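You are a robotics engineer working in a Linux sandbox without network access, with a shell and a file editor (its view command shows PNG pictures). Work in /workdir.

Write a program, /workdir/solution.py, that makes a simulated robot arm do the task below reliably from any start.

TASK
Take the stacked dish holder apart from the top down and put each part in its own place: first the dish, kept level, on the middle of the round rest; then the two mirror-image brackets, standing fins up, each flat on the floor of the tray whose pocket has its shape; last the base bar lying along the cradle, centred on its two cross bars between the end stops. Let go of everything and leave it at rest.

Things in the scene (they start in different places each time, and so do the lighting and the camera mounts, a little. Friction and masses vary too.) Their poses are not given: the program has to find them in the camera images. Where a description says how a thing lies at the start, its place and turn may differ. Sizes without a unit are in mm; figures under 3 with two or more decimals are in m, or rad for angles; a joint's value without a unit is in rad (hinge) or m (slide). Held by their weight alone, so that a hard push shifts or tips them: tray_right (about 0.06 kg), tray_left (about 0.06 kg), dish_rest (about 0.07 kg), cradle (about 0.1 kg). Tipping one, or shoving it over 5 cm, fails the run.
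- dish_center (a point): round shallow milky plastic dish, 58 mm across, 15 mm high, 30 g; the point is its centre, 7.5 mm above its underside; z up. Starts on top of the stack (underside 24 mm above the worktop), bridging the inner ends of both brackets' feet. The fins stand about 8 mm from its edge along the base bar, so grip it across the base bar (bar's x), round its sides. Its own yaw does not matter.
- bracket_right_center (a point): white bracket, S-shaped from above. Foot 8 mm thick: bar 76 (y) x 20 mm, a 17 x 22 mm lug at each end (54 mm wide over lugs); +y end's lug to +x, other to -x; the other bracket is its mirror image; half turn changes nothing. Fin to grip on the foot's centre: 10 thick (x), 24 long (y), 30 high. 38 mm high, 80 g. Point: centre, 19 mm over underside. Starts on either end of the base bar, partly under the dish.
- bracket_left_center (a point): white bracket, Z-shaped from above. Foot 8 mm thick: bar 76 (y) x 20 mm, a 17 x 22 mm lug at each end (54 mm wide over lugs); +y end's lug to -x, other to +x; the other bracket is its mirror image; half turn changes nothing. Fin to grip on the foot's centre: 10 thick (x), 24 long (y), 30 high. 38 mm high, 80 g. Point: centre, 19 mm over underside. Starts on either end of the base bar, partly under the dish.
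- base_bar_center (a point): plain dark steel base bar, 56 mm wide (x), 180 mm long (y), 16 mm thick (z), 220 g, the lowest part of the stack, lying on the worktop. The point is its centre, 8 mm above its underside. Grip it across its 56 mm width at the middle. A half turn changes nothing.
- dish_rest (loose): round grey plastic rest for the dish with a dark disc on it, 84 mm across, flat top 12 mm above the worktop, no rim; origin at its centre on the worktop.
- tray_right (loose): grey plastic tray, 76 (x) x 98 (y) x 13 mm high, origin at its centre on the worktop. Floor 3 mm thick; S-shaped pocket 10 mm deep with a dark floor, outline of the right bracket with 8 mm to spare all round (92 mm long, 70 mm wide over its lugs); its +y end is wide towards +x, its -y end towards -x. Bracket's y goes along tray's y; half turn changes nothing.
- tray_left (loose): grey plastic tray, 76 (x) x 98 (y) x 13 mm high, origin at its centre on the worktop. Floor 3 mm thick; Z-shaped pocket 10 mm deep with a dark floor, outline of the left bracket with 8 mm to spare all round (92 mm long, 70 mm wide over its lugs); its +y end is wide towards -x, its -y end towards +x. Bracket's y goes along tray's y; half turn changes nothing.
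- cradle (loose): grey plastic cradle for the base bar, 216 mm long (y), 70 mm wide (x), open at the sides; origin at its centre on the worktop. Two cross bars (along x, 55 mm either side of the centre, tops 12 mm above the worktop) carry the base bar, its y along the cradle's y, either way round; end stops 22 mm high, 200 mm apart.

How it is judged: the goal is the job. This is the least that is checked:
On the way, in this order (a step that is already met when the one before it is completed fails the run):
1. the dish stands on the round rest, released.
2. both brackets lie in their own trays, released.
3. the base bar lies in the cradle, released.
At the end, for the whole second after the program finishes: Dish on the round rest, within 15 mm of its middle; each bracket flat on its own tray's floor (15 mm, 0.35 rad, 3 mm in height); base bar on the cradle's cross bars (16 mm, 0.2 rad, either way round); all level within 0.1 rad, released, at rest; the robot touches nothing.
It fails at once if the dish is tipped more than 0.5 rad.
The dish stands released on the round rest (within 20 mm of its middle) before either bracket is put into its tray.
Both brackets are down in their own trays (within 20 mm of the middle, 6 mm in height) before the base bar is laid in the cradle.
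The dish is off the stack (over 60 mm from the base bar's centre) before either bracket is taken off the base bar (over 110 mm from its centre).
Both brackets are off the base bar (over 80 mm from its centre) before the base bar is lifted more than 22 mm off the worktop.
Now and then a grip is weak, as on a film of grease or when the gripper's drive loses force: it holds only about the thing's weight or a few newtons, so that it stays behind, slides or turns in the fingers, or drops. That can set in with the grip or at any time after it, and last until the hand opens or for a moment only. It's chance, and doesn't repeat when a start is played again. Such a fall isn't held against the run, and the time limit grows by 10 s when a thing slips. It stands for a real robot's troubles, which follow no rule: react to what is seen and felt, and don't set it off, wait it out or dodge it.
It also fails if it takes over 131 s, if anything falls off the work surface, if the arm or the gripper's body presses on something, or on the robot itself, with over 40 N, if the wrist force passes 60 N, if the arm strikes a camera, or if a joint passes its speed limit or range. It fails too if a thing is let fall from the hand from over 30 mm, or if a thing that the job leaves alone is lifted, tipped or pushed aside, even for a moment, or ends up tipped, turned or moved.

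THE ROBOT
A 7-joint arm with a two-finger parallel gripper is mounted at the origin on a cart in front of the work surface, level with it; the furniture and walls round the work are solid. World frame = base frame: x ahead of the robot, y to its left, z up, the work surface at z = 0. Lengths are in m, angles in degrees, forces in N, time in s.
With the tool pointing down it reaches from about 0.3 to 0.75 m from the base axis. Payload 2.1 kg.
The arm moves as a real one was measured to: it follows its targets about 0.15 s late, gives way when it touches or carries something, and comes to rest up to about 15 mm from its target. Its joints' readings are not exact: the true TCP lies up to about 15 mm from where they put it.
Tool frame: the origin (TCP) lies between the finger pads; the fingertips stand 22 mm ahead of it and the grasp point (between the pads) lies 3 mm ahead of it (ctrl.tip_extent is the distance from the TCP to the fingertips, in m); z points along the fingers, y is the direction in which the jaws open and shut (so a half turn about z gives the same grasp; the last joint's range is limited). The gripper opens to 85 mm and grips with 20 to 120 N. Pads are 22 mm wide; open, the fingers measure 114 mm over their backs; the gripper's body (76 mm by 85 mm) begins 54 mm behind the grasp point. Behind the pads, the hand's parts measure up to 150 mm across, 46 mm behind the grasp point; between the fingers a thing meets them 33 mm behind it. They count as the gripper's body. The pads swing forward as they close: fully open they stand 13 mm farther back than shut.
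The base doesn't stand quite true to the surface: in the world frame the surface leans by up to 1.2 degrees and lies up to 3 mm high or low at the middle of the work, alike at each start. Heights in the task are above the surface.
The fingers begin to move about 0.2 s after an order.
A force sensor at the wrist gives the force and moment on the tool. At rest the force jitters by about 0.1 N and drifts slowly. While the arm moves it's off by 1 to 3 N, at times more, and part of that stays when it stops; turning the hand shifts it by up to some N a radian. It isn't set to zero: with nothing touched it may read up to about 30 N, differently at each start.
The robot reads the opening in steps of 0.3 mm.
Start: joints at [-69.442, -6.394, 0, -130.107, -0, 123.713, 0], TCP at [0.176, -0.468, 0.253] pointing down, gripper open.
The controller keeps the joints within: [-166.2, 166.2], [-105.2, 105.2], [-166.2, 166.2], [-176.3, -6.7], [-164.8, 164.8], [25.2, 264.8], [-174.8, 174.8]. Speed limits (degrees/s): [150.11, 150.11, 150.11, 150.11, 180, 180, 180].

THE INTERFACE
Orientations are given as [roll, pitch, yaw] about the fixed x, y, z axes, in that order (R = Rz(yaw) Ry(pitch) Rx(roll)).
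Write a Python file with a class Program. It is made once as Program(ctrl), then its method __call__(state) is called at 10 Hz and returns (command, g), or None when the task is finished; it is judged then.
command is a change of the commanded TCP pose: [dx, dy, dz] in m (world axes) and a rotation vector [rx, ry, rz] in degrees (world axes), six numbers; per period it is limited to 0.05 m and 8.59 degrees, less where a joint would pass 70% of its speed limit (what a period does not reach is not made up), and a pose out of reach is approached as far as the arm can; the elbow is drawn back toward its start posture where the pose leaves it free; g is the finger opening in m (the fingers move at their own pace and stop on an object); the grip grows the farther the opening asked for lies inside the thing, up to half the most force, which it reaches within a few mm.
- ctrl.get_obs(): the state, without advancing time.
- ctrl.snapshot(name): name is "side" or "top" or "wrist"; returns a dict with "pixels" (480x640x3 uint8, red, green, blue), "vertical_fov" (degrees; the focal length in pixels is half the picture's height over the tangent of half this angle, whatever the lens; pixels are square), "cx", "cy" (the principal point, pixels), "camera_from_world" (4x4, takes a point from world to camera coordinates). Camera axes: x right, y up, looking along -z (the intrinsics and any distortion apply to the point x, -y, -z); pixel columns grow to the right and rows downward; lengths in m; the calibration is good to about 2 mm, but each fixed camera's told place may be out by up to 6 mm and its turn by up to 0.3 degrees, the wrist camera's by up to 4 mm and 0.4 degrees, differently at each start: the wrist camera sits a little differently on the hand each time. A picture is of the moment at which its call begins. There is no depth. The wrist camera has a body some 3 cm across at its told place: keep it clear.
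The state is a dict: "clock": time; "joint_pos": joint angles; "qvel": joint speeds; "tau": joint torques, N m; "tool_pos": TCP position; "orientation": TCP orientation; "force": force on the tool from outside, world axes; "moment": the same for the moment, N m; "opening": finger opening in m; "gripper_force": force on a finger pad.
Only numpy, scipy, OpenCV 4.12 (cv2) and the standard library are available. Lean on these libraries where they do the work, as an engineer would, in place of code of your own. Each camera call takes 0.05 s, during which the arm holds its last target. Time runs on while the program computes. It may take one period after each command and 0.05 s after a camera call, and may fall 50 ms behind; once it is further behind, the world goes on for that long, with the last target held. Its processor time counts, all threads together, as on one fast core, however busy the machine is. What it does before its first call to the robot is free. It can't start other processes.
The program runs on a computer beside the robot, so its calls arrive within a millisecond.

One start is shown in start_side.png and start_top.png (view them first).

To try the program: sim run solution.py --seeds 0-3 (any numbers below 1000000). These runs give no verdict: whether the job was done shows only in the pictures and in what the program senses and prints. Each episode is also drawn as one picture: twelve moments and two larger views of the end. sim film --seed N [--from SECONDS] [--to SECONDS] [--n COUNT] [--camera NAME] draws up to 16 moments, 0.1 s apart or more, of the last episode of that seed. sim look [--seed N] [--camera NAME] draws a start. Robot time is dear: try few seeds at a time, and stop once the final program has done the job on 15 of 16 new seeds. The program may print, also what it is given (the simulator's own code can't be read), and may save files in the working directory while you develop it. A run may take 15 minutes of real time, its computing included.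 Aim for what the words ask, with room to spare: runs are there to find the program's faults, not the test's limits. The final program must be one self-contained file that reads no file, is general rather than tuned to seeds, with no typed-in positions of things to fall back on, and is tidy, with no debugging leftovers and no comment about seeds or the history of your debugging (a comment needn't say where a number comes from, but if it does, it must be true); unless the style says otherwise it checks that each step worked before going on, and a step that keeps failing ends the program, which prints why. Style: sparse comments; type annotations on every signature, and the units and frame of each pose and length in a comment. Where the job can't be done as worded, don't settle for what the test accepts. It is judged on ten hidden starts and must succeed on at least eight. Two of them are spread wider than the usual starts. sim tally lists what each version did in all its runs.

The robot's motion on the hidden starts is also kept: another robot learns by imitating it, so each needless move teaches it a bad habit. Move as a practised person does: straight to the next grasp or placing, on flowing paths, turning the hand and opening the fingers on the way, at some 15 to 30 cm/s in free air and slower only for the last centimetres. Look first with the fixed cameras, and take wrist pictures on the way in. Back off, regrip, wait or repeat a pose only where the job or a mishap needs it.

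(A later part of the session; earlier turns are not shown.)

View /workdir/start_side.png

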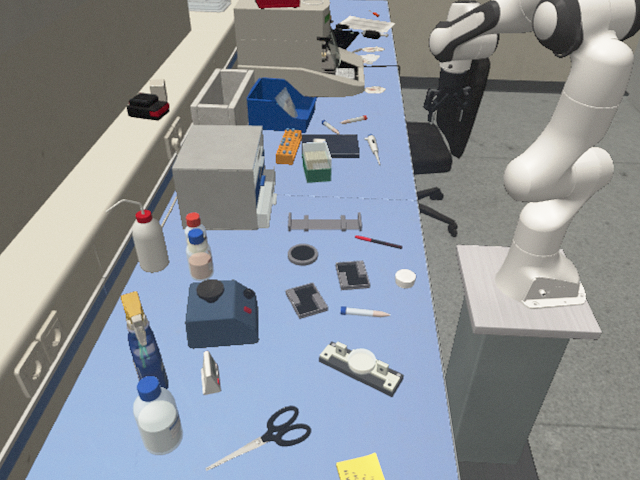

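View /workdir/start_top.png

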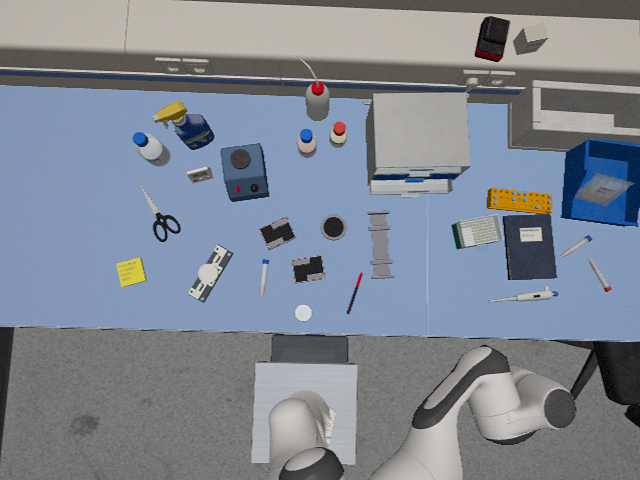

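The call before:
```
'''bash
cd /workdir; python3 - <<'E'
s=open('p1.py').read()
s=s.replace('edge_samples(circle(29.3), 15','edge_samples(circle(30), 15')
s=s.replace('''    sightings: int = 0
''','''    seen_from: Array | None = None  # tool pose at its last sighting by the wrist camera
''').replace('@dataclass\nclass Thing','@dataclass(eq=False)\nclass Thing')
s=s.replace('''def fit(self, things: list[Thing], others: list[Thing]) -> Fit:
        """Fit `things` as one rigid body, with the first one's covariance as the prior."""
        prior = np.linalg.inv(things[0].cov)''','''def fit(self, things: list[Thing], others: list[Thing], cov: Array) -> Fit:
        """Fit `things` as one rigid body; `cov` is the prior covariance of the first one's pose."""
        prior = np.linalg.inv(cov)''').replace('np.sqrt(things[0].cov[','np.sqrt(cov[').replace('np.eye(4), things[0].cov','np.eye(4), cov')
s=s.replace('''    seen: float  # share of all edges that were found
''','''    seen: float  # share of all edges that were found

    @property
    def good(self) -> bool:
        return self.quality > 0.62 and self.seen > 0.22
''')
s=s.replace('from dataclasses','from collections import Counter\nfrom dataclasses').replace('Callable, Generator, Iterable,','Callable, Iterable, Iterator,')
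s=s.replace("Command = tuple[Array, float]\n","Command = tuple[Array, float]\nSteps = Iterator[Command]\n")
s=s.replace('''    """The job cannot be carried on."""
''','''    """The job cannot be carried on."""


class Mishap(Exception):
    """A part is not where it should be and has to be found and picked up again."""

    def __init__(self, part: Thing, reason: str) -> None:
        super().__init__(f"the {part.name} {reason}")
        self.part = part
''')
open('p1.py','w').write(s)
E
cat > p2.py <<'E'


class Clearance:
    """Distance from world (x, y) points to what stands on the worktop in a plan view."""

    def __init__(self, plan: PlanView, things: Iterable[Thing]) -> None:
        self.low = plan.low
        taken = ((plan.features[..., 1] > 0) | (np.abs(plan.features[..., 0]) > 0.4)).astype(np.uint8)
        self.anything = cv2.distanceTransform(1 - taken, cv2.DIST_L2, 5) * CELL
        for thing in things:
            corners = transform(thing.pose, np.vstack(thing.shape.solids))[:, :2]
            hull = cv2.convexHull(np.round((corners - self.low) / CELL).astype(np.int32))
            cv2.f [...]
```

```text
seed 0: ran (34.28 s, 0.62 s of it while the program computed)
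  peaks (forces smoothed over 0.04 s; joint_speed as a share of its limit): {'wrist_N': 20.71, 'joint_speed': 0.44}
  printed:
    8.3 lie dish: [ 3.9 -1.9  3.3] yaw 0.0 tilt 1.7 q 0.97/0.48
    9.2 lie dish: [ 4.  -1.6  2.8] yaw 0.0 tilt 0.2 q 1.00/1.00
    16.6 lie left bracket: [-7.2  2.1  0.6] yaw 1.1 tilt 0.9 q 0.96/0.87
    24.4 lie right bracket: [-0.4 -1.5  0.6] yaw 1.1 tilt 0.5 q 0.95/0.70
    31.9 lie bar: [6.7 3.6 3.9] yaw -0.7 tilt 0.4 q 0.00/0.00
    32.6 lie bar: [ 5.7  3.6 -2.8] yaw -1.6 tilt 2.1 q 0.90/0.45
    All four parts are in their places.
seed 0 drawn, picture: /workdir/pics/film_24_0.png
1 run
 0.00 pick         ref    178   -463    251    -69 z 250.9 err    0.0    0.0    0.0   -0.0   -0.3   -0.1 F    2.6    4.8   -8.1 o 85.4/85 gf 0
 0.78 pick         ref    188   -445    251    -69 z 250.9 err    2.7    4.8    0.0    0.1   -0.3   -0.1 F    2.5    4.7   -8.1 o 85.4/76 gf 0
 0.88 pick         ref    198   -428    251    -69 z 250.8 err   10.4   19.4    0.1    0.2   -0.3   -0.1 F    1.4    4.1   -7.7 o 85.4/76 gf 0
 0.97 pick         ref    209   -406    251    -69 z 248.7 err    5.8   15.6    2.2   -0.5   -0.5   -0.3 F    0.0    2.8   -8.4 o 85.4/76 gf 0
 1.07 pick         ref    223   -382    251    -68 z 246.0 err   -1.3   10.8    4.8   -1.2   -0.9   -0.6 F    1.8    4.9   -8.3 o 76.3/76 gf 0
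 1.18 pick         ref    236   -357    251    -68 z 245.7 err   -6.1    9.2    5.2   -1.5   -1.0   -0.8 F    2.7    3.4   -8.4 o 75.9/76 gf 0
 1.27 pick         ref    248   -332    251    -68 z 247.3 err   -8.3    8.0    3.6   -1.5   -0.9   -0.8 F    1.9    4.4   -8.2 o 75.9/76 gf 0
 1.38 pick         ref    261   -307    251    -67 z 249.2 err   -8.3    6.3    1.7   -1.4   -0.6   -0.8 F    2.3    6.0   -9.1 o 75.9/76 gf 0
 1.48 pick         ref    273   -282    251    -67 z 250.6 err   -7.4    4.3    0.2   -1.3   -0.3   -0.6 F    2.4    5.1   -7.7 o 75.9/76 gf 0
 1.57 pick         ref    286   -256    251    -67 z 251.4 err   -6.5    2.8   -0.5   -1.1   -0.0   -0.5 F    1.7    5.1   -8.1 o 75.9/76 gf 0
 1.68 pick         ref    298   -231    251    -66 z 251.6 err   -5.9    1.8   -0.7   -1.0    0.3   -0.3 F    2.0    4.2   -8.2 o 75.9/76 gf 0
 1.77 pick         ref    310   -206    251    -66 z 251.4 err   -5.6    1.1   -0.6   -0.8    0.6   -0.1 F    1.8    5.9   -8.7 o 75.9/76 gf 0
 1.88 pick         ref    321   -180    248    -66 z 251.2 err   -5.5    0.7   -0.4   -0.7    0.8    0.2 F    2.7    4.5   -8.1 o 75.9/76 gf 0
 1.98 pick         ref    333   -155    239    -65 z 251.2 err   -4.9    0.1   -0.3   -0.5    0.9    0.3 F    2.2    3.9   -8.1 o 75.9/76 gf 0
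 2.08 pick         ref    344   -129    226    -65 z 250.4 err   -4.1   -0.5   -1.2   -0.4    1.0    0.4 F    2.3    4.6   -7.8 o 75.9/76 gf 0
 2.17 pick         ref    356   -104    215    -65 z 245.8 err   -1.5   -2.5   -3.4   -0.3    0.8    0.2 F    1.2    4.7   -7.2 o 75.9/76 gf 0
 2.27 pick         ref    367    -78    204    -64 z 236.4 err    3.8   -5.4   -5.3   -0.2    0.3   -0.6 F    3.3    5.5   -7.4 o 75.9/76 gf 0
 2.38 pick         ref    378    -52    193    -64 z 225.6 err    7.6   -5.9   -6.0   -0.1    0.3   -0.8 F    1.1    4.5   -8.1 o 75.9/76 gf 0
 2.48 pick         ref    388    -26    182    -64 z 214.7 err    9.2   -5.0   -6.1   -0.1    0.6   -0.6 F    1.4    5.3   -8.3 o 75.9/76 gf 0
 2.58 pick         ref    399     -0    171    -63 z 203.8 err    9.5   -3.6   -6.2   -0.1    0.8   -0.3 F    1.9    4.6   -7.3 o 75.9/76 gf 0
 2.67 pick         ref    409     26    166    -63 z 191.7 err   10.3   -1.9   -5.1   -0.0    1.0    0.1 F    2.7    5.1   -8.5 o 75.9/76 gf 0
 2.77 pick         ref    419     52    160    -63 z 179.5 err   11.6   -0.7   -3.7    0.1    1.1    0.4 F    2.9    5.3  -10.2 o 75.9/76 gf 0
 2.88 pick         ref    429     78    153    -62 z 170.3 err   11.7   -1.2   -2.3    0.3    0.6    0.7 F    2.4    4.1   -8.8 o 75.9/76 gf 0
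 2.98 pick         ref    439    104    147    -62 z 164.8 err   10.7   -1.4   -2.6    0.4    0.2    0.9 F    2.6    4.4   -8.1 o 75.9/76 gf 0
 3.08 pick         ref    449    130    139    -62 z 160.1 err   10.0   -0.6   -4.1    0.4    0.1    1.0 F    2.3    5.8   -7.2 o 75.9/76 gf 0
 3.17 pick         ref    459    152    129    -61 z 154.7 err    9.9    0.4   -5.3    0.4    0.2    1.0 F    1.8    4.4   -8.8 o 75.9/76 gf 0
        > pic1 barx4  497.2  257.1   -3.3 tilt    0.0    0.0 yaw 31.0 q0.79 s0.40
        > pic1 dishx1  497.3  256.9   20.9 tilt   -0.0    0.0 yaw 31.0 q0.90 s0.90
 3.33 pick         ref    473    189    114    -60 z 144.5 err   11.4    3.3   -6.3    0.4    0.1    0.7 F    3.2    5.4   -8.6 o 75.9/76 gf 0
 3.42 pick         ref    482    212    103    -60 z 137.3 err   13.8   10.0   -9.1    0.7    0.1    0.5 F    1.1    3.0   -7.6 o 75.9/76 gf 0
 3.52 pick         ref    490    231     93    -59 z 129.8 err   11.8   12.1  -11.7    0.4    0.4    0.9 F    3.1    3.1   -8.6 o 75.9/76 gf 0
        > pic2 barx4  498.7  256.7   -0.7 tilt    0.0   -0.0 yaw 31.0 q0.70 s0.47
        > pic2 dishx1  499.0  256.2   23.7 tilt   -0.1   -0.0 yaw 31.0 q0.84 s0.84
 3.67 pick         ref    497    250     76    -59 z 112.4 err   11.1    0.5  -10.6    0.3   -0.4    0.6 F    1.1    6.9   -8.0 o 75.9/76 gf 0
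 3.77 pick         ref    499    256     65    -59 z  98.5 err   11.5    3.2   -6.5    0.3   -0.8   -0.2 F    2.1    4.4   -7.7 o 75.9/76 gf 0
 3.88 pick         ref    500    256     61    -59 z  85.4 err    7.4    3.8   -4.5    0.3   -0.9   -0.5 F    3.5    5.0   -7.2 o 75.9/76 gf 0
        > pic3 barx4  500.1  256.6    1.7 tilt    0.2    0.4 yaw 30.7 q0.67 s0.46
        > pic3 dishx1  500.6  256.3   26.1 tilt    0.1    0.4 yaw 30.8 q0.89 s0.80
 4.03 pick         ref    500    256     61    -59 z  63.0 err    5.3   -3.1    1.5    0.2   -0.9   -1.2 F    1.8    6.9   -8.8 o 75.9/76 gf 0
 4.12 pick         ref    501    256     61    -59 z  53.1 err    4.4   -6.2    7.7    0.1   -0.9   -1.4 F    2.0    4.7   -9.3 o 75.9/76 gf 0
 4.22 pick         ref    501    256     61    -59 z  50.0 err    0.8   -5.1   10.8    0.2   -0.7   -1.3 F    2.5    4.4   -8.6 o 75.9/76 gf 0
 4.33 pick         ref    501    256     61    -59 z  50.6 err   -3.1   -4.1   10.1    0.2   -0.4   -0.8 F    1.8    5.0   -8.2 o 75.9/76 gf 0
 4.42 pick         ref    501    256     61    -59 z  51.2 err   -5.2   -3.5    9.6    0.1   -0.0   -0.4 F    2.0    5.1   -8.3 o 75.9/76 gf 0
 4.53 pick         ref    501    256     61    -59 z  52.2 err   -6.2   -2.6    8.6   -0.0    0.4   -0.1 F    2.1    5.3   -8.5 o 75.9/76 gf 0
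 4.62 pick         ref    501    256     61    -59 z  53.8 err   -7.3   -1.8    7.0   -0.2    0.8    0.3 F    2.3    4.9   -8.3 o 75.9/76 gf 0
 4.72 pick         ref    501    256     61    -59 z  55.3 err   -7.2   -0.7    5.5   -0.1    1.1    0.6 F    2.3    5.2   -8.2 o 75.9/76 gf 0
 4.83 pick         ref    501    256     61    -59 z  56.7 err   -5.8    0.4    4.1    0.4    1.0    0.6 F    2.2    5.0   -8.8 o 75.9/76 gf 0
 4.92 pick         ref    501    256     61    -59 z  58.3 err   -4.2    1.1    2.5    1.0    0.8    0.5 F    2.3    5.1   -8.2 o 75.9/76 gf 0
 5.03 pick         ref    501    256     54    -59 z  60.1 err   -2.6    1.4    0.7    1.1    0.5    0.4 F    2.3    4.9   -8.4 o 75.9/76 gf 0
 5.12 pick         ref    501    256     49    -59 z  61.6 err   -1.1    1.5   -0.8    1.0    0.2    0.2 F    1.6    4.8   -8.2 o 75.9/76 gf 0
 5.22 pick         ref    501    256     46    -59 z  60.6 err    0.6    1.6   -4.0    0.7   -0.0    0.1 F    3.2    4.8   -7.9 o 75.9/76 gf 0
 5.33 pick         ref    501    256     46    -59 z  57.0 err    3.2    2.6   -6.2    0.4   -0.0    0.0 F    2.0    4.9   -8.8 o 75.9/50 gf 0
 5.42 pick         ref    501    256     46    -59 z  53.3 err    4.9    3.1   -6.0    0.1   -0.0    0.0 F    1.7    4.8   -8.4 o 75.9/50 gf 0
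 5.53 pick         ref    501    256     46    -59 z  50.7 err    5.0    2.5   -4.4   -0.1   -0.1    0.1 F    2.1    4.7   -7.9 o 75.9/50 gf 0
 5.62 pick         ref    501    256     46    -59 z  49.2 err    4.7    2.0   -2.8   -0.2   -0.1    0.2 F    1.9    5.2   -8.1 o 63.1/50 gf 0
 5.72 pick         ref    501    256     46    -59 z  50.6 err    2.8    0.8   -4.3   -0.2   -0.2    0.5 F    3.1    5.0   -7.4 o 56.6/50 gf 63
 5.83 place/carry  ref    501    256     53    -59 z  49.6 err    2.7    0.7   -3.3   -0.2   -0.2    0.4 F    0.0    3.7   -1.3 o 56.6/50 gf 64
 5.92 place/carry  ref    501    256     67    -59 z  49.7 err    2.2    0.4   -3.4   -0.2   -0.2    0.4 F    0.7    3.9   -2.6 o 56.6/50 gf 63
 6.03 place/carry  ref    501    256     79    -59 z  50.2 err    1.3   -0.2    0.4   -0.2   -0.3    0.4 F    1.7    5.0   -8.7 o 56.6/50 gf 63
 6.12 place/carry  ref    502    251     85    -59 z  53.5 err   -2.2   -2.6    8.3   -0.1   -0.8    0.7 F    1.7    5.1   -9.4 o 56.6/50 gf 63
 6.22 place/carry  ref    506    240     86    -59 z  62.2 err   -7.4   -5.3   12.0   -0.0   -1.3    1.2 F    1.6    4.5   -8.7 o 56.6/50 gf 63
 6.33 place/carry  ref    512    223     86    -59 z  72.9 err   -9.1   -6.6    9.7   -0.0   -1.2    1.4 F    1.0    5.4   -7.4 o 56.6/50 gf 63
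        > pic4 dishx1  512.8  260.1   50.1 tilt   -1.0   -0.4 yaw 30.5 q0.91 s0.59
 6.47 place/carry  ref    527    188     86    -59 z  83.7 err   -8.5   -7.8    2.5    0.1   -0.5    1.1 F    1.7    5.3   -7.4 o 56.6/50 gf 63
 6.58 place/carry  ref    540    163     86    -59 z  84.4 err   -5.4  -12.9    1.8    0.1   -0.0    0.8 F    0.3    6.8   -8.1 o 56.6/50 gf 63
 6.67 place/carry  ref    555    139     86    -59 z  83.0 err   -3.6  -12.4    3.2    0.1    0.4    0.6 F    1.6    7.2   -8.2 o 56.6/50 gf 63
 6.78 place/carry  ref    571    116     86    -59 z  82.3 err   -4.7   -0.0    3.9    0.3    0.7    0.5 F    1.8    4.1   -9.3 o 56.6/50 gf 63
 6.88 place/carry  ref    589     94     86    -59 z  84.1 err   -3.2    9.4    2.1    0.5    0.7    0.6 F    3.0    3.1   -7.6 o 56.6/50 gf 63
        > pic5 dishx1  553.8  138.7   61.7 tilt   -0.4    1.4 yaw 30.1 q1.00 s0.63
        > pic5 restx1  689.2   14.1   -3.3 tilt    0.0    0.0 yaw 0.0 q0.00 s0.00
 7.03 place/carry  ref    619     64     86    -59 z  90.3 err    4.1    6.9   -4.1    0.4    0.6    0.8 F    2.4    2.9   -7.9 o 56.6/50 gf 63
 7.12 place/carry  ref    640     46     86    -59 z  92.3 err   12.7   -4.1   -6.1    0.2    0.6    0.9 F   -0.2    7.0   -7.7 o 56.6/50 gf 63
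 7.22 place/carry  ref    659     33     79    -59 z  94.7 err   14.0   -5.3   -8.5    0.1    0.7    1.0 F    0.8    7.2   -8.5 o 56.6/50 gf 63
        > pic6 dishx1  598.7   77.7   72.6 tilt   -1.0    1.1 yaw 30.6 q1.00 s0.65
        > pic6 restx1  689.2   14.1   -3.3 tilt    0.0    0.0 yaw 0.0 q0.00 s0.00
 7.38 place/carry  ref    679     19     60    -59 z  95.1 err    9.6    6.2   -9.5    0.2    0.8    1.0 F    4.0    2.7   -7.5 o 56.6/50 gf 63
 7.47 place/carry  ref    686     15     49    -59 z  88.4 err   12.7    5.0  -10.5    0.1    0.6    0.7 F    1.5    4.9   -7.5 o 56.6/50 gf 63
 7.58 place/carry  ref    691     12     41    -59 z  76.7 err   11.2    3.1  -11.8   -0.0    0.5    0.4 F    2.8    5.5   -8.3 o 56.6/50 gf 63
        > pic7 dishx1  663.8   20.0   54.6 tilt   -0.4    0.6 yaw 30.7 q1.00 s0.65
        > pic7 restx1  695.1   11.5   -3.7 tilt    0.0    0.5 yaw 0.0 q1.00 s0.28
 7.72 place/carry  ref    693     12     38    -59 z  50.8 err    5.8    3.3   -2.7   -0.1    0.3   -0.0 F    2.1    4.9  -10.1 o 56.6/50 gf 63
 7.83 place/carry  ref    693     11     38    -59 z  39.1 err    3.8    2.2    1.4   -0.2   -0.1   -0.2 F  -23.1    4.7   48.1 o 56.6/50 gf 69
 7.92 place/carry  ref    694     11     33    -59 z  41.1 err   -0.8    2.0   -2.1   -0.1   -0.1   -0.3 F    2.5    5.5   -7.2 o 56.6/50 gf 63
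 8.03 place/carry  ref    694     11     31    -59 z  39.4 err   -2.2    1.5   -0.9   -0.1   -0.2   -0.3 F   -1.8    4.1    0.1 o 56.6/50 gf 64
 8.12 place/carry  ref    694     11     29    -59 z  39.2 err   -2.8    0.8   -3.9   -0.2   -0.2   -0.3 F   -0.3    3.7    0.6 o 56.6/50 gf 64
 8.22 place/carry  ref    694     11     28    -59 z  39.2 err   -2.7    0.7   -7.5   -0.2   -0.3   -0.3 F   -0.0    3.3    2.0 o 56.6/50 gf 64
 8.32 place        ref    694     11     38    -59 z  39.1 err   -2.6    0.7   -9.5   -0.2   -0.3   -0.3 F   -0.4    3.2    3.3 o 56.6/76 gf 64
        > pic8 dishx1  697.3   11.1   17.4 tilt    0.3    0.4 yaw 30.9 q1.00 s0.63
        > pic8 restx1  693.5   12.4    2.1 tilt    0.0    2.1 yaw 0.2 q0.97 s0.48
 8.47 place        ref    694     11     38    -59 z  39.1 err   -2.6    0.7  -10.5   -0.2   -0.2   -0.3 F   -1.1    3.3    4.3 o 56.6/76 gf 64
 8.57 place        ref    694     11     38    -59 z  39.4 err   -3.0    0.4   -1.3   -0.2   -0.2   -0.3 F    2.1    4.0   -5.2 o 56.6/76 gf 63
 8.68 pick         ref    694     11     45    -59 z  37.9 err   -2.3   -1.0    0.2   -0.2   -0.3   -0.4 F    2.0    4.6   -8.4 o 69.5/76 gf 0
 8.78 pick         ref    694     11     59    -59 z  35.9 err   -1.4   -2.0    2.2   -0.2   -0.4   -0.6 F    2.7    5.0   -8.7 o 75.9/76 gf 0
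 8.88 pick         ref    688     14     76    -59 z  36.7 err   -2.4   -1.9    5.6   -0.2   -0.3   -0.5 F    1.6    4.9   -9.4 o 75.9/76 gf 0
 8.97 pick         ref    678     19     93    -59 z  42.9 err   -6.4   -1.3   10.6   -0.2   -0.2    0.1 F    2.2    4.0   -8.7 o 75.9/76 gf 0
 9.07 pick         ref    662     28    106    -59 z  57.3 err  -12.0   -0.2   12.0   -0.3   -0.2    0.5 F    2.2    3.8   -8.8 o 75.9/34 gf 0
 9.18 pick         ref    643     41    114    -59 z  77.5 err  -18.5    0.3    8.8   -0.5   -0.2    0.5 F    3.3    4.0   -8.1 o 75.9/34 gf 0
        > pic9 restx1  694.0   11.1    2.4 tilt   -0.1    2.2 yaw 0.2 q0.89 s0.68
        > pic9 dishx1  698.0   10.1   17.3 tilt    0.0    2.0 yaw 30.9 q1.00 s1.00
 9.32 pick         ref    610     68    117    -59 z 103.4 err  -22.8    0.1    3.5   -1.5   -0.3    0.1 F    3.1    5.2   -6.9 o 70.2/34 gf 0
 9.43 pick         ref    591     88    117    -59 z 110.9 err  -25.5    4.4    3.4   -1.8   -0.2   -0.6 F    3.6    4.1   -5.7 o 55.9/34 gf 0
 9.53 pick         ref    574    110    117    -59 z 112.4 err  -21.2    5.2    3.6   -1.7   -0.1   -2.0 F    2.8    3.3   -8.6 o 40.7/34 gf 0
        > pic10 barx3  500.1  256.6    1.7 tilt    0.2    0.4 yaw 30.7 q0.00 s0.00
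        > pic10 left bracketx1  525.7  213.7   17.9 tilt    0.2    0.4 yaw 30.7 q0.00 s0.00
 9.68 pick         ref    552    147    117    -59 z 114.0 err  -10.2   -4.5    2.7   -1.8    0.1   -2.9 F    1.9    6.2   -7.2 o 33.9/34 gf 0
 9.78 pick         ref    541    170    117    -59 z 116.2 err   -9.6    1.4    0.5   -1.6    0.1   -2.7 F    2.5    4.1   -8.0 o 33.9/34 gf 0
 9.88 pick         ref    533    185    112    -59 z 116.6 err   -6.4    3.8    0.1   -1.3    0.0   -2.6 F    1.8    3.1   -7.8 o 33.9/34 gf 0
        > pic11 barx3  498.9  249.1   -1.5 tilt    0.0    0.2 yaw 30.5 q0.83 s0.45
        > pic11 left bracketx1  524.0  205.8   14.5 tilt    0.0    0.2 yaw 30.8 q0.92 s0.92
10.03 pick         ref    526    202     94    -59 z 116.7 err    2.3   -6.5   -0.4   -1.1   -0.2   -2.3 F    0.6    9.6   -9.7 o 33.9/34 gf 0
10.12 pick         ref    524    206     81    -59 z 116.1 err    3.1   -5.4   -4.9   -0.9   -0.1   -2.0 F    2.2    6.3   -7.6 o 33.9/34 gf 0
10.22 pick         ref    525    207     80    -59 z 108.9 err    5.3   -1.0   -9.9   -0.4   -0.2   -1.8 F    1.0    5.5   -6.6 o 33.9/34 gf 0
        > pic12 barx3  501.3  250.7   -0.2 tilt   -0.2    0.3 yaw 30.6 q0.66 s0.49
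        > pic12 left bracketx1  526.2  207.4   16.2 tilt   -0.3    0.4 yaw 30.8 q0.95 s0.70
10.38 pick         ref    526    207     80    -59 z  88.0 err   10.7   -1.5   -7.3   -0.0   -0.3   -1.6 F    1.0    5.2   -9.7 o 33.9/34 gf 0
10.47 pick         ref    526    208     80    -59 z  79.7 err   11.0   -2.5   -0.1    0.1   -0.5   -1.4 F    2.2    5.4   -8.9 o 33.9/34 gf 0
10.57 pick         ref    526    209     80    -59 z  78.1 err    8.6   -1.0    1.5    0.2   -0.5   -1.0 F    1.9    4.7   -8.2 o 33.9/34 gf 0
        > pic13 barx3  501.3  252.1    0.0 tilt   -0.4    0.5 yaw 30.7 q0.61 s0.42
        > pic13 barx3  501.2  251.9    0.3 tilt   -0.4    1.5 yaw 30.6 q0.65 s0.43
        > pic13 left bracketx1  526.1  208.9   17.8 tilt   -0.5    1.6 yaw 31.1 q0.97 s0.66
10.72 pick         ref    526    210     80    -59 z  79.1 err    5.3    1.0    0.5    0.3   -0.5   -0.4 F    2.3    4.5   -8.0 o 33.9/34 gf 0
10.82 pick         ref    526    210     80    -59 z  79.4 err    4.4    2.2    0.2    0.3   -0.7   -0.2 F    2.0    4.1   -8.3 o 33.9/34 gf 0
10.93 pick         ref    526    210     80    -59 z  80.2 err    3.8    0.6   -0.6    0.2   -0.3    0.2 F    2.1    4.5   -8.6 o 33.9/34 gf 0
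        > pic14 barx3  501.3  251.9    0.3 tilt   -0.6    1.6 yaw 30.6 q0.66 s0.44
        > pic14 left bracketx1  526.1  208.9   17.8 tilt   -0.7    1.7 yaw 31.0 q0.97 s0.68
11.07 pick         ref    526    210     66    -59 z  81.8 err    2.3   -1.7   -2.2    0.0   -0.0    0.6 F    1.8    5.2   -8.6 o 33.9/34 gf 0
11.18 pick         ref    526    210     59    -59 z  82.3 err    1.3   -1.3   -3.6   -0.1    0.1    0.7 F    1.6    5.2   -7.9 o 33.9/34 gf 0
11.28 pick         ref    526    210     56    -59 z  78.3 err    1.9    0.7   -9.0   -0.1    0.3    0.4 F    1.4    5.0   -6.7 o 33.9/34 gf 0
        > pic15 barx3  501.4  251.9    0.2 tilt   -0.8    1.5 yaw 30.7 q0.65 s0.42
        > pic15 left bracketx1  526.1  208.9   17.7 tilt   -0.9    1.7 yaw 31.0 q0.95 s0.68
11.43 pick         ref    526    210     55    -59 z  63.0 err    2.9    2.6   -4.0   -0.0    0.5   -0.1 F    2.1    3.7  -10.0 o 33.9/34 gf 0
11.53 pick         ref    526    210     55    -59 z  55.8 err    1.5    2.2   -0.2    0.0    0.4   -0.3 F    1.9    4.7   -9.1 o 33.9/2 gf 0
11.62 pick         ref    526    210     55    -59 z  52.5 err   -0.2    1.2    2.5    0.0    0.4   -0.2 F    1.8    4.7   -8.2 o 33.9/2 gf 0
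11.72 pick         ref    526    210     55    -59 z  52.0 err   -1.7    0.3    2.7   -0.0    0.3   -0.1 F    2.3    4.7   -8.1 o 33.9/2 gf 0
11.82 pick         ref    526    210     55    -59 z  52.7 err   -2.7   -0.5    2.0   -0.1    0.3    0.1 F    1.9    4.8   -8.0 o 20.7/2 gf 0
11.93 pick         ref    526    210     55    -59 z  53.4 err   -3.4   -0.9    1.3   -0.1    0.2    0.2 F    3.0    4.9   -7.8 o 8.8/2 gf 60
12.03 place/carry  ref    526    210     62    -59 z  53.6 err   -3.7   -1.0    1.1   -0.1    0.3    0.2 F    2.1    4.7   -9.2 o 8.8/2 gf 60
12.12 place/carry  ref    526    210     76    -59 z  53.6 err   -3.8   -0.8    1.1   -0.1    0.3    0.3 F    2.2    4.7   -8.9 o 8.8/2 gf 60
12.22 place/carry  ref    528    205     88    -59 z  54.1 err   -4.2   -0.9    4.8   -0.1    0.3    0.3 F    1.7    4.9   -9.7 o 8.8/2 gf 60
12.32 place/carry  ref    532    195     96    -60 z  59.9 err   -7.1   -1.9   10.2   -0.1    0.1    0.9 F    1.6    5.6  -10.3 o 8.8/2 gf 60
12.43 place/carry  ref    539    181     99    -61 z  73.0 err  -10.8   -4.4   10.4   -0.1   -0.1    1.8 F    1.5    6.7   -9.4 o 8.8/2 gf 60
        > pic16 left bracketx1  539.5  212.4   37.2 tilt   -2.4    1.2 yaw 31.2 q0.88 s0.41
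12.57 place/carry  ref    555    148     99    -63 z  94.0 err   -9.8   -6.2    2.5    0.4    0.2    2.2 F    2.2    6.2   -7.9 o 8.8/2 gf 60
12.68 place/carry  ref    566    123     99    -65 z 100.4 err   -5.4  -10.6   -1.8    0.4    0.5    2.0 F    0.8    7.0   -8.2 o 8.8/2 gf 60
12.78 place/carry  ref    578     98     99    -67 z 100.8 err   -1.9   -9.2   -2.2    0.5    0.7    1.8 F    1.7    7.9  -10.0 o 8.8/2 gf 60
12.88 place/carry  ref    590     73     99    -69 z 101.1 err   -1.4    3.1   -2.5    0.7    0.8    1.7 F    1.6    4.9   -9.1 o 8.8/2 gf 60
12.97 place/carry  ref    601     48     99    -71 z 102.2 err   -0.5   11.2   -3.6    0.9    0.8    1.6 F    3.4    2.9   -8.1 o 8.8/2 gf 60
13.07 place/carry  ref    613     23     99    -72 z 103.0 err    1.1   10.9   -4.5    0.8    0.7    1.5 F    3.3    4.8   -8.8 o 8.8/2 gf 60
13.18 place/carry  ref    624     -2     99    -74 z 103.0 err    2.6    7.0   -4.4    0.6    0.6    1.4 F    2.4    5.5   -8.1 o 8.8/2 gf 60
        > pic17 left bracketx1  595.7   51.6   67.1 tilt   -1.7    1.4 yaw 19.9 q0.83 s0.39
        > pic17 left trayx1  680.2 -117.9   -3.3 tilt    0.0    0.0 yaw 7.5 q0.00 s0.00
13.32 place/carry  ref    642    -39     99    -77 z 101.8 err    4.6    1.7   -3.2    0.1    0.6    1.1 F    3.7    3.2   -8.9 o 8.8/2 gf 60
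13.43 place/carry  ref    653    -64     99    -79 z 100.4 err    7.9   -6.6   -1.9   -0.4    0.6    0.9 F    2.2    7.5   -8.5 o 8.8/2 gf 60
13.53 place/carry  ref    663    -85     93    -80 z 101.2 err    7.5   -6.5   -2.7   -0.2    0.7    0.9 F    1.4    8.0   -9.8 o 8.8/2 gf 60
        > pic18 left bracketx1  631.2  -22.0   65.2 tilt   -1.0    1.1 yaw 14.4 q0.83 s0.39
        > pic18 left trayx1  680.2 -117.9   -3.3 tilt    0.0    0.0 yaw 7.5 q0.00 s0.00
13.68 place/carry  ref    674   -108     76    -82 z 102.2 err    5.4    4.7   -4.2    0.0    0.8    0.7 F    4.0    2.2   -7.7 o 8.8/2 gf 60
13.78 place/carry  ref    678   -116     64    -83 z  98.1 err    7.2    1.5   -6.3   -0.1    0.6    0.4 F    2.5    3.9   -7.0 o 8.8/2 gf 60
13.88 place/carry  ref    678   -122     57    -80 z  88.5 err    6.3    0.0   -8.1    0.1    0.5    0.1 F    2.2    5.3   -8.0 o 8.8/2 gf 60
        > pic19 left bracketx1  665.8 -100.5   52.5 tilt   -0.2    0.6 yaw 8.7 q0.86 s0.40
        > pic19 left trayx1  677.8 -122.4    4.8 tilt   -0.1    0.3 yaw 11.9 q1.00 s0.35
14.03 place/carry  ref    677   -123     57    -79 z  64.5 err    4.0    4.4   -0.9    0.8    0.5   -0.4 F    2.2    2.9   -9.6 o 8.8/2 gf 60
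14.12 place/carry  ref    677   -124     57    -79 z  52.7 err    0.9    3.9    3.9    2.2    0.3   -0.9 F    3.1    4.5   -9.8 o 8.8/2 gf 60
14.22 place/carry  ref    677   -124     57    -79 z  48.1 err   -2.1    2.9    8.5    1.7    0.1   -0.9 F    3.1    4.9  -10.0 o 8.8/2 gf 60
14.32 place/carry  ref    677   -124     57    -79 z  49.6 err   -5.0    0.6    7.0    1.2   -0.2   -0.6 F    3.0    5.0   -9.0 o 8.8/2 gf 60
14.43 place/carry  ref    677   -124     57    -79 z  51.2 err   -7.0   -1.0    5.4    0.8   -0.4   -0.4 F    2.8    4.8   -9.0 o 8.8/2 gf 60
14.53 place/carry  ref    677   -124     57    -79 z  52.2 err   -7.6   -1.6    4.4    0.3   -0.6   -0.3 F    2.8    5.0   -8.7 o 8.8/2 gf 60
14.62 place/carry  ref    677   -124     57    -79 z  53.4 err   -8.1   -1.4    3.2   -0.0   -0.7   -0.1 F    2.6    4.5   -9.2 o 8.8/2 gf 60
14.72 place/carry  ref    677   -124     57    -79 z  54.8 err   -8.0   -0.9    1.8   -0.2   -0.8   -0.1 F    2.8    4.5   -9.0 o 8.8/2 gf 60
14.82 place/carry  ref    677   -124     57    -79 z  56.2 err   -6.7   -0.5    0.4   -0.3   -0.7   -0.1 F    2.6    4.9   -8.8 o 8.8/2 gf 60
14.93 place/carry  ref    677   -124     57    -79 z  57.3 err   -4.7   -0.4   -0.7   -0.5   -0.5   -0.2 F    3.0    4.4   -9.2 o 8.8/2 gf 60
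15.03 place/carry  ref    677   -124     50    -79 z  58.0 err   -2.5   -0.5   -1.4   -0.7   -0.4   -0.4 F    2.7    4.7   -9.1 o 8.8/2 gf 60
15.12 place/carry  ref    677   -124     45    -79 z  58.0 err    0.1   -0.6   -1.4   -0.8   -0.3   -0.6 F    2.6    5.0   -8.4 o 8.8/2 gf 60
15.22 place/carry  ref    677   -124     44    -79 z  55.7 err    3.1   -0.7   -3.2   -0.9   -0.3   -0.9 F    3.4    5.0   -8.5 o 8.8/2 gf 60
15.32 place/carry  ref    677   -124     42    -79 z  51.2 err    6.0   -0.9   -3.9   -0.9   -0.2   -0.9 F    2.2    5.0   -9.4 o 8.8/2 gf 60
15.43 place/carry  ref    677   -124     41    -79 z  47.7 err    7.4   -1.1   -3.2   -1.0   -0.1   -0.7 F    3.1    4.9   -8.9 o 8.8/2 gf 60
15.53 place/carry  ref    677   -124     39    -79 z  46.3 err    7.6   -1.4   -3.4   -1.0   -0.1   -0.5 F    2.5    4.7   -9.1 o 8.8/2 gf 60
15.62 place/carry  ref    677   -124     38    -79 z  45.9 err    7.6   -1.4   -4.5   -1.1   -0.1   -0.4 F    3.3    4.9   -8.7 o 8.8/2 gf 60
15.72 place/carry  ref    677   -124     36    -79 z  45.2 err    7.7   -1.3   -5.2   -1.1   -0.1   -0.4 F    3.4    4.9   -8.5 o 8.8/2 gf 60
15.82 place        ref    677   -124     43    -79 z  43.8 err    7.8   -1.3   -5.4   -1.1   -0.1   -0.4 F    1.6    6.1   -3.6 o 8.8/34 gf 61
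15.93 place        ref    677   -124     43    -79 z  43.8 err    7.6   -1.4   -6.9   -1.1   -0.1   -0.4 F    1.6    5.4   -5.3 o 8.8/34 gf 60
16.02 place        ref    677   -124     43    -79 z  44.0 err    7.5   -1.3   -3.8   -1.2   -0.1   -0.3 F    2.7    4.8   -8.0 o 8.8/34 gf 60
16.12 pick         ref    677   -124     50    -79 z  44.1 err    7.2   -1.1   -1.3   -1.2   -0.0   -0.3 F    2.8    5.0   -8.1 o 22.0/34 gf 0
16.23 pick         ref    677   -124     64    -79 z  44.1 err    7.0   -1.0   -1.3   -1.2   -0.1   -0.2 F    2.8    4.9   -8.3 o 33.9/34 gf 0
16.32 pick         ref    677   -124     81    -79 z  45.7 err    6.1   -0.7    1.2   -1.0   -0.0   -0.0 F    2.5    4.8   -9.1 o 33.9/34 gf 0
16.43 pick         ref    674   -119     97    -78 z  53.6 err    1.8    0.1    4.6   -0.7    0.1    0.7 F    1.6    3.7   -9.3 o 33.9/34 gf 0
16.52 pick         ref    670   -109    109    -78 z  68.8 err   -4.5    0.9    5.2   -0.4    0.3    1.8 F    2.9    5.3   -8.4 o 33.9/34 gf 0
16.62 pick         ref    662    -94    116    -77 z  87.9 err   -8.1    2.1    2.8   -0.2    0.3    2.2 F    3.0    4.3   -8.9 o 33.9/34 gf 0
        > pic20 left trayx1  677.0 -122.4    5.1 tilt    0.1    1.3 yaw 12.4 q1.00 s0.74
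        > pic20 left bracketx1  669.5 -121.8    8.7 tilt   -0.8    1.6 yaw 13.5 q0.96 s0.87
16.77 pick         ref    647    -61    117    -76 z 112.9 err  -12.2    4.3   -3.4    0.2   -0.2    1.9 F    2.7    4.8   -6.2 o 33.9/34 gf 0
16.88 pick         ref    635    -36    117    -75 z 118.8 err  -14.4    9.4   -3.2    0.5   -0.5    1.5 F    3.9    2.3   -6.6 o 33.9/34 gf 0
16.98 pick         ref    622    -11    117    -73 z 117.7 err  -14.0    8.6   -1.3    0.6   -0.9    0.5 F    2.7    2.3   -7.9 o 33.9/34 gf 0
17.07 pick         ref    610     14    117    -72 z 114.9 err   -9.4   -2.5    1.8    0.4   -1.0   -1.0 F    4.0    3.5   -7.6 o 33.9/34 gf 0
17.18 pick         ref    598     39    117    -71 z 114.7 err   -5.9  -10.1    2.0    0.2   -0.8   -1.8 F    2.7    6.2   -7.6 o 33.9/34 gf 0
17.27 pick         ref    586     64    117    -70 z 115.9 err   -3.6  -10.5    0.8    0.1   -0.5   -1.9 F    3.2    5.0   -7.8 o 33.9/34 gf 0
17.38 pick         ref    574     89    117    -69 z 116.9 err   -1.5   -7.5   -0.2    0.1   -0.2   -1.9 F    2.4    4.2   -9.3 o 33.9/34 gf 0
17.48 pick         ref    562    114    117    -68 z 117.4 err    0.3   -5.3   -0.7    0.2   -0.1   -1.7 F    3.8    5.4   -9.4 o 33.9/34 gf 0
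17.57 pick         ref    550    139    117    -67 z 117.5 err    1.9   -5.1   -0.8    0.1    0.0   -1.6 F    2.0    5.9   -9.4 o 33.9/34 gf 0
17.68 pick         ref    538    164    117    -65 z 117.5 err    3.2   -5.5   -0.8    0.1    0.1   -1.4 F    1.4    6.2   -8.4 o 33.9/34 gf 0
17.77 pick         ref    525    190    117    -64 z 117.6 err    4.0   -5.2   -0.9    0.0    0.2   -1.2 F    1.9    5.2   -8.8 o 33.9/34 gf 0
        > pic21 barx2  497.3  252.4   -2.4 tilt   -0.7    1.5 yaw 30.8 q0.95 s0.33
        > pic21 right bracketx1  471.5  295.8   12.1 tilt   -0.7    1.5 yaw 30.8 q0.00 s0.00
17.93 pick         ref    505    227    117    -62 z 117.9 err    3.3   -1.1   -1.1    0.2    0.4   -0.9 F    1.8    7.1   -7.8 o 33.9/34 gf 0
```

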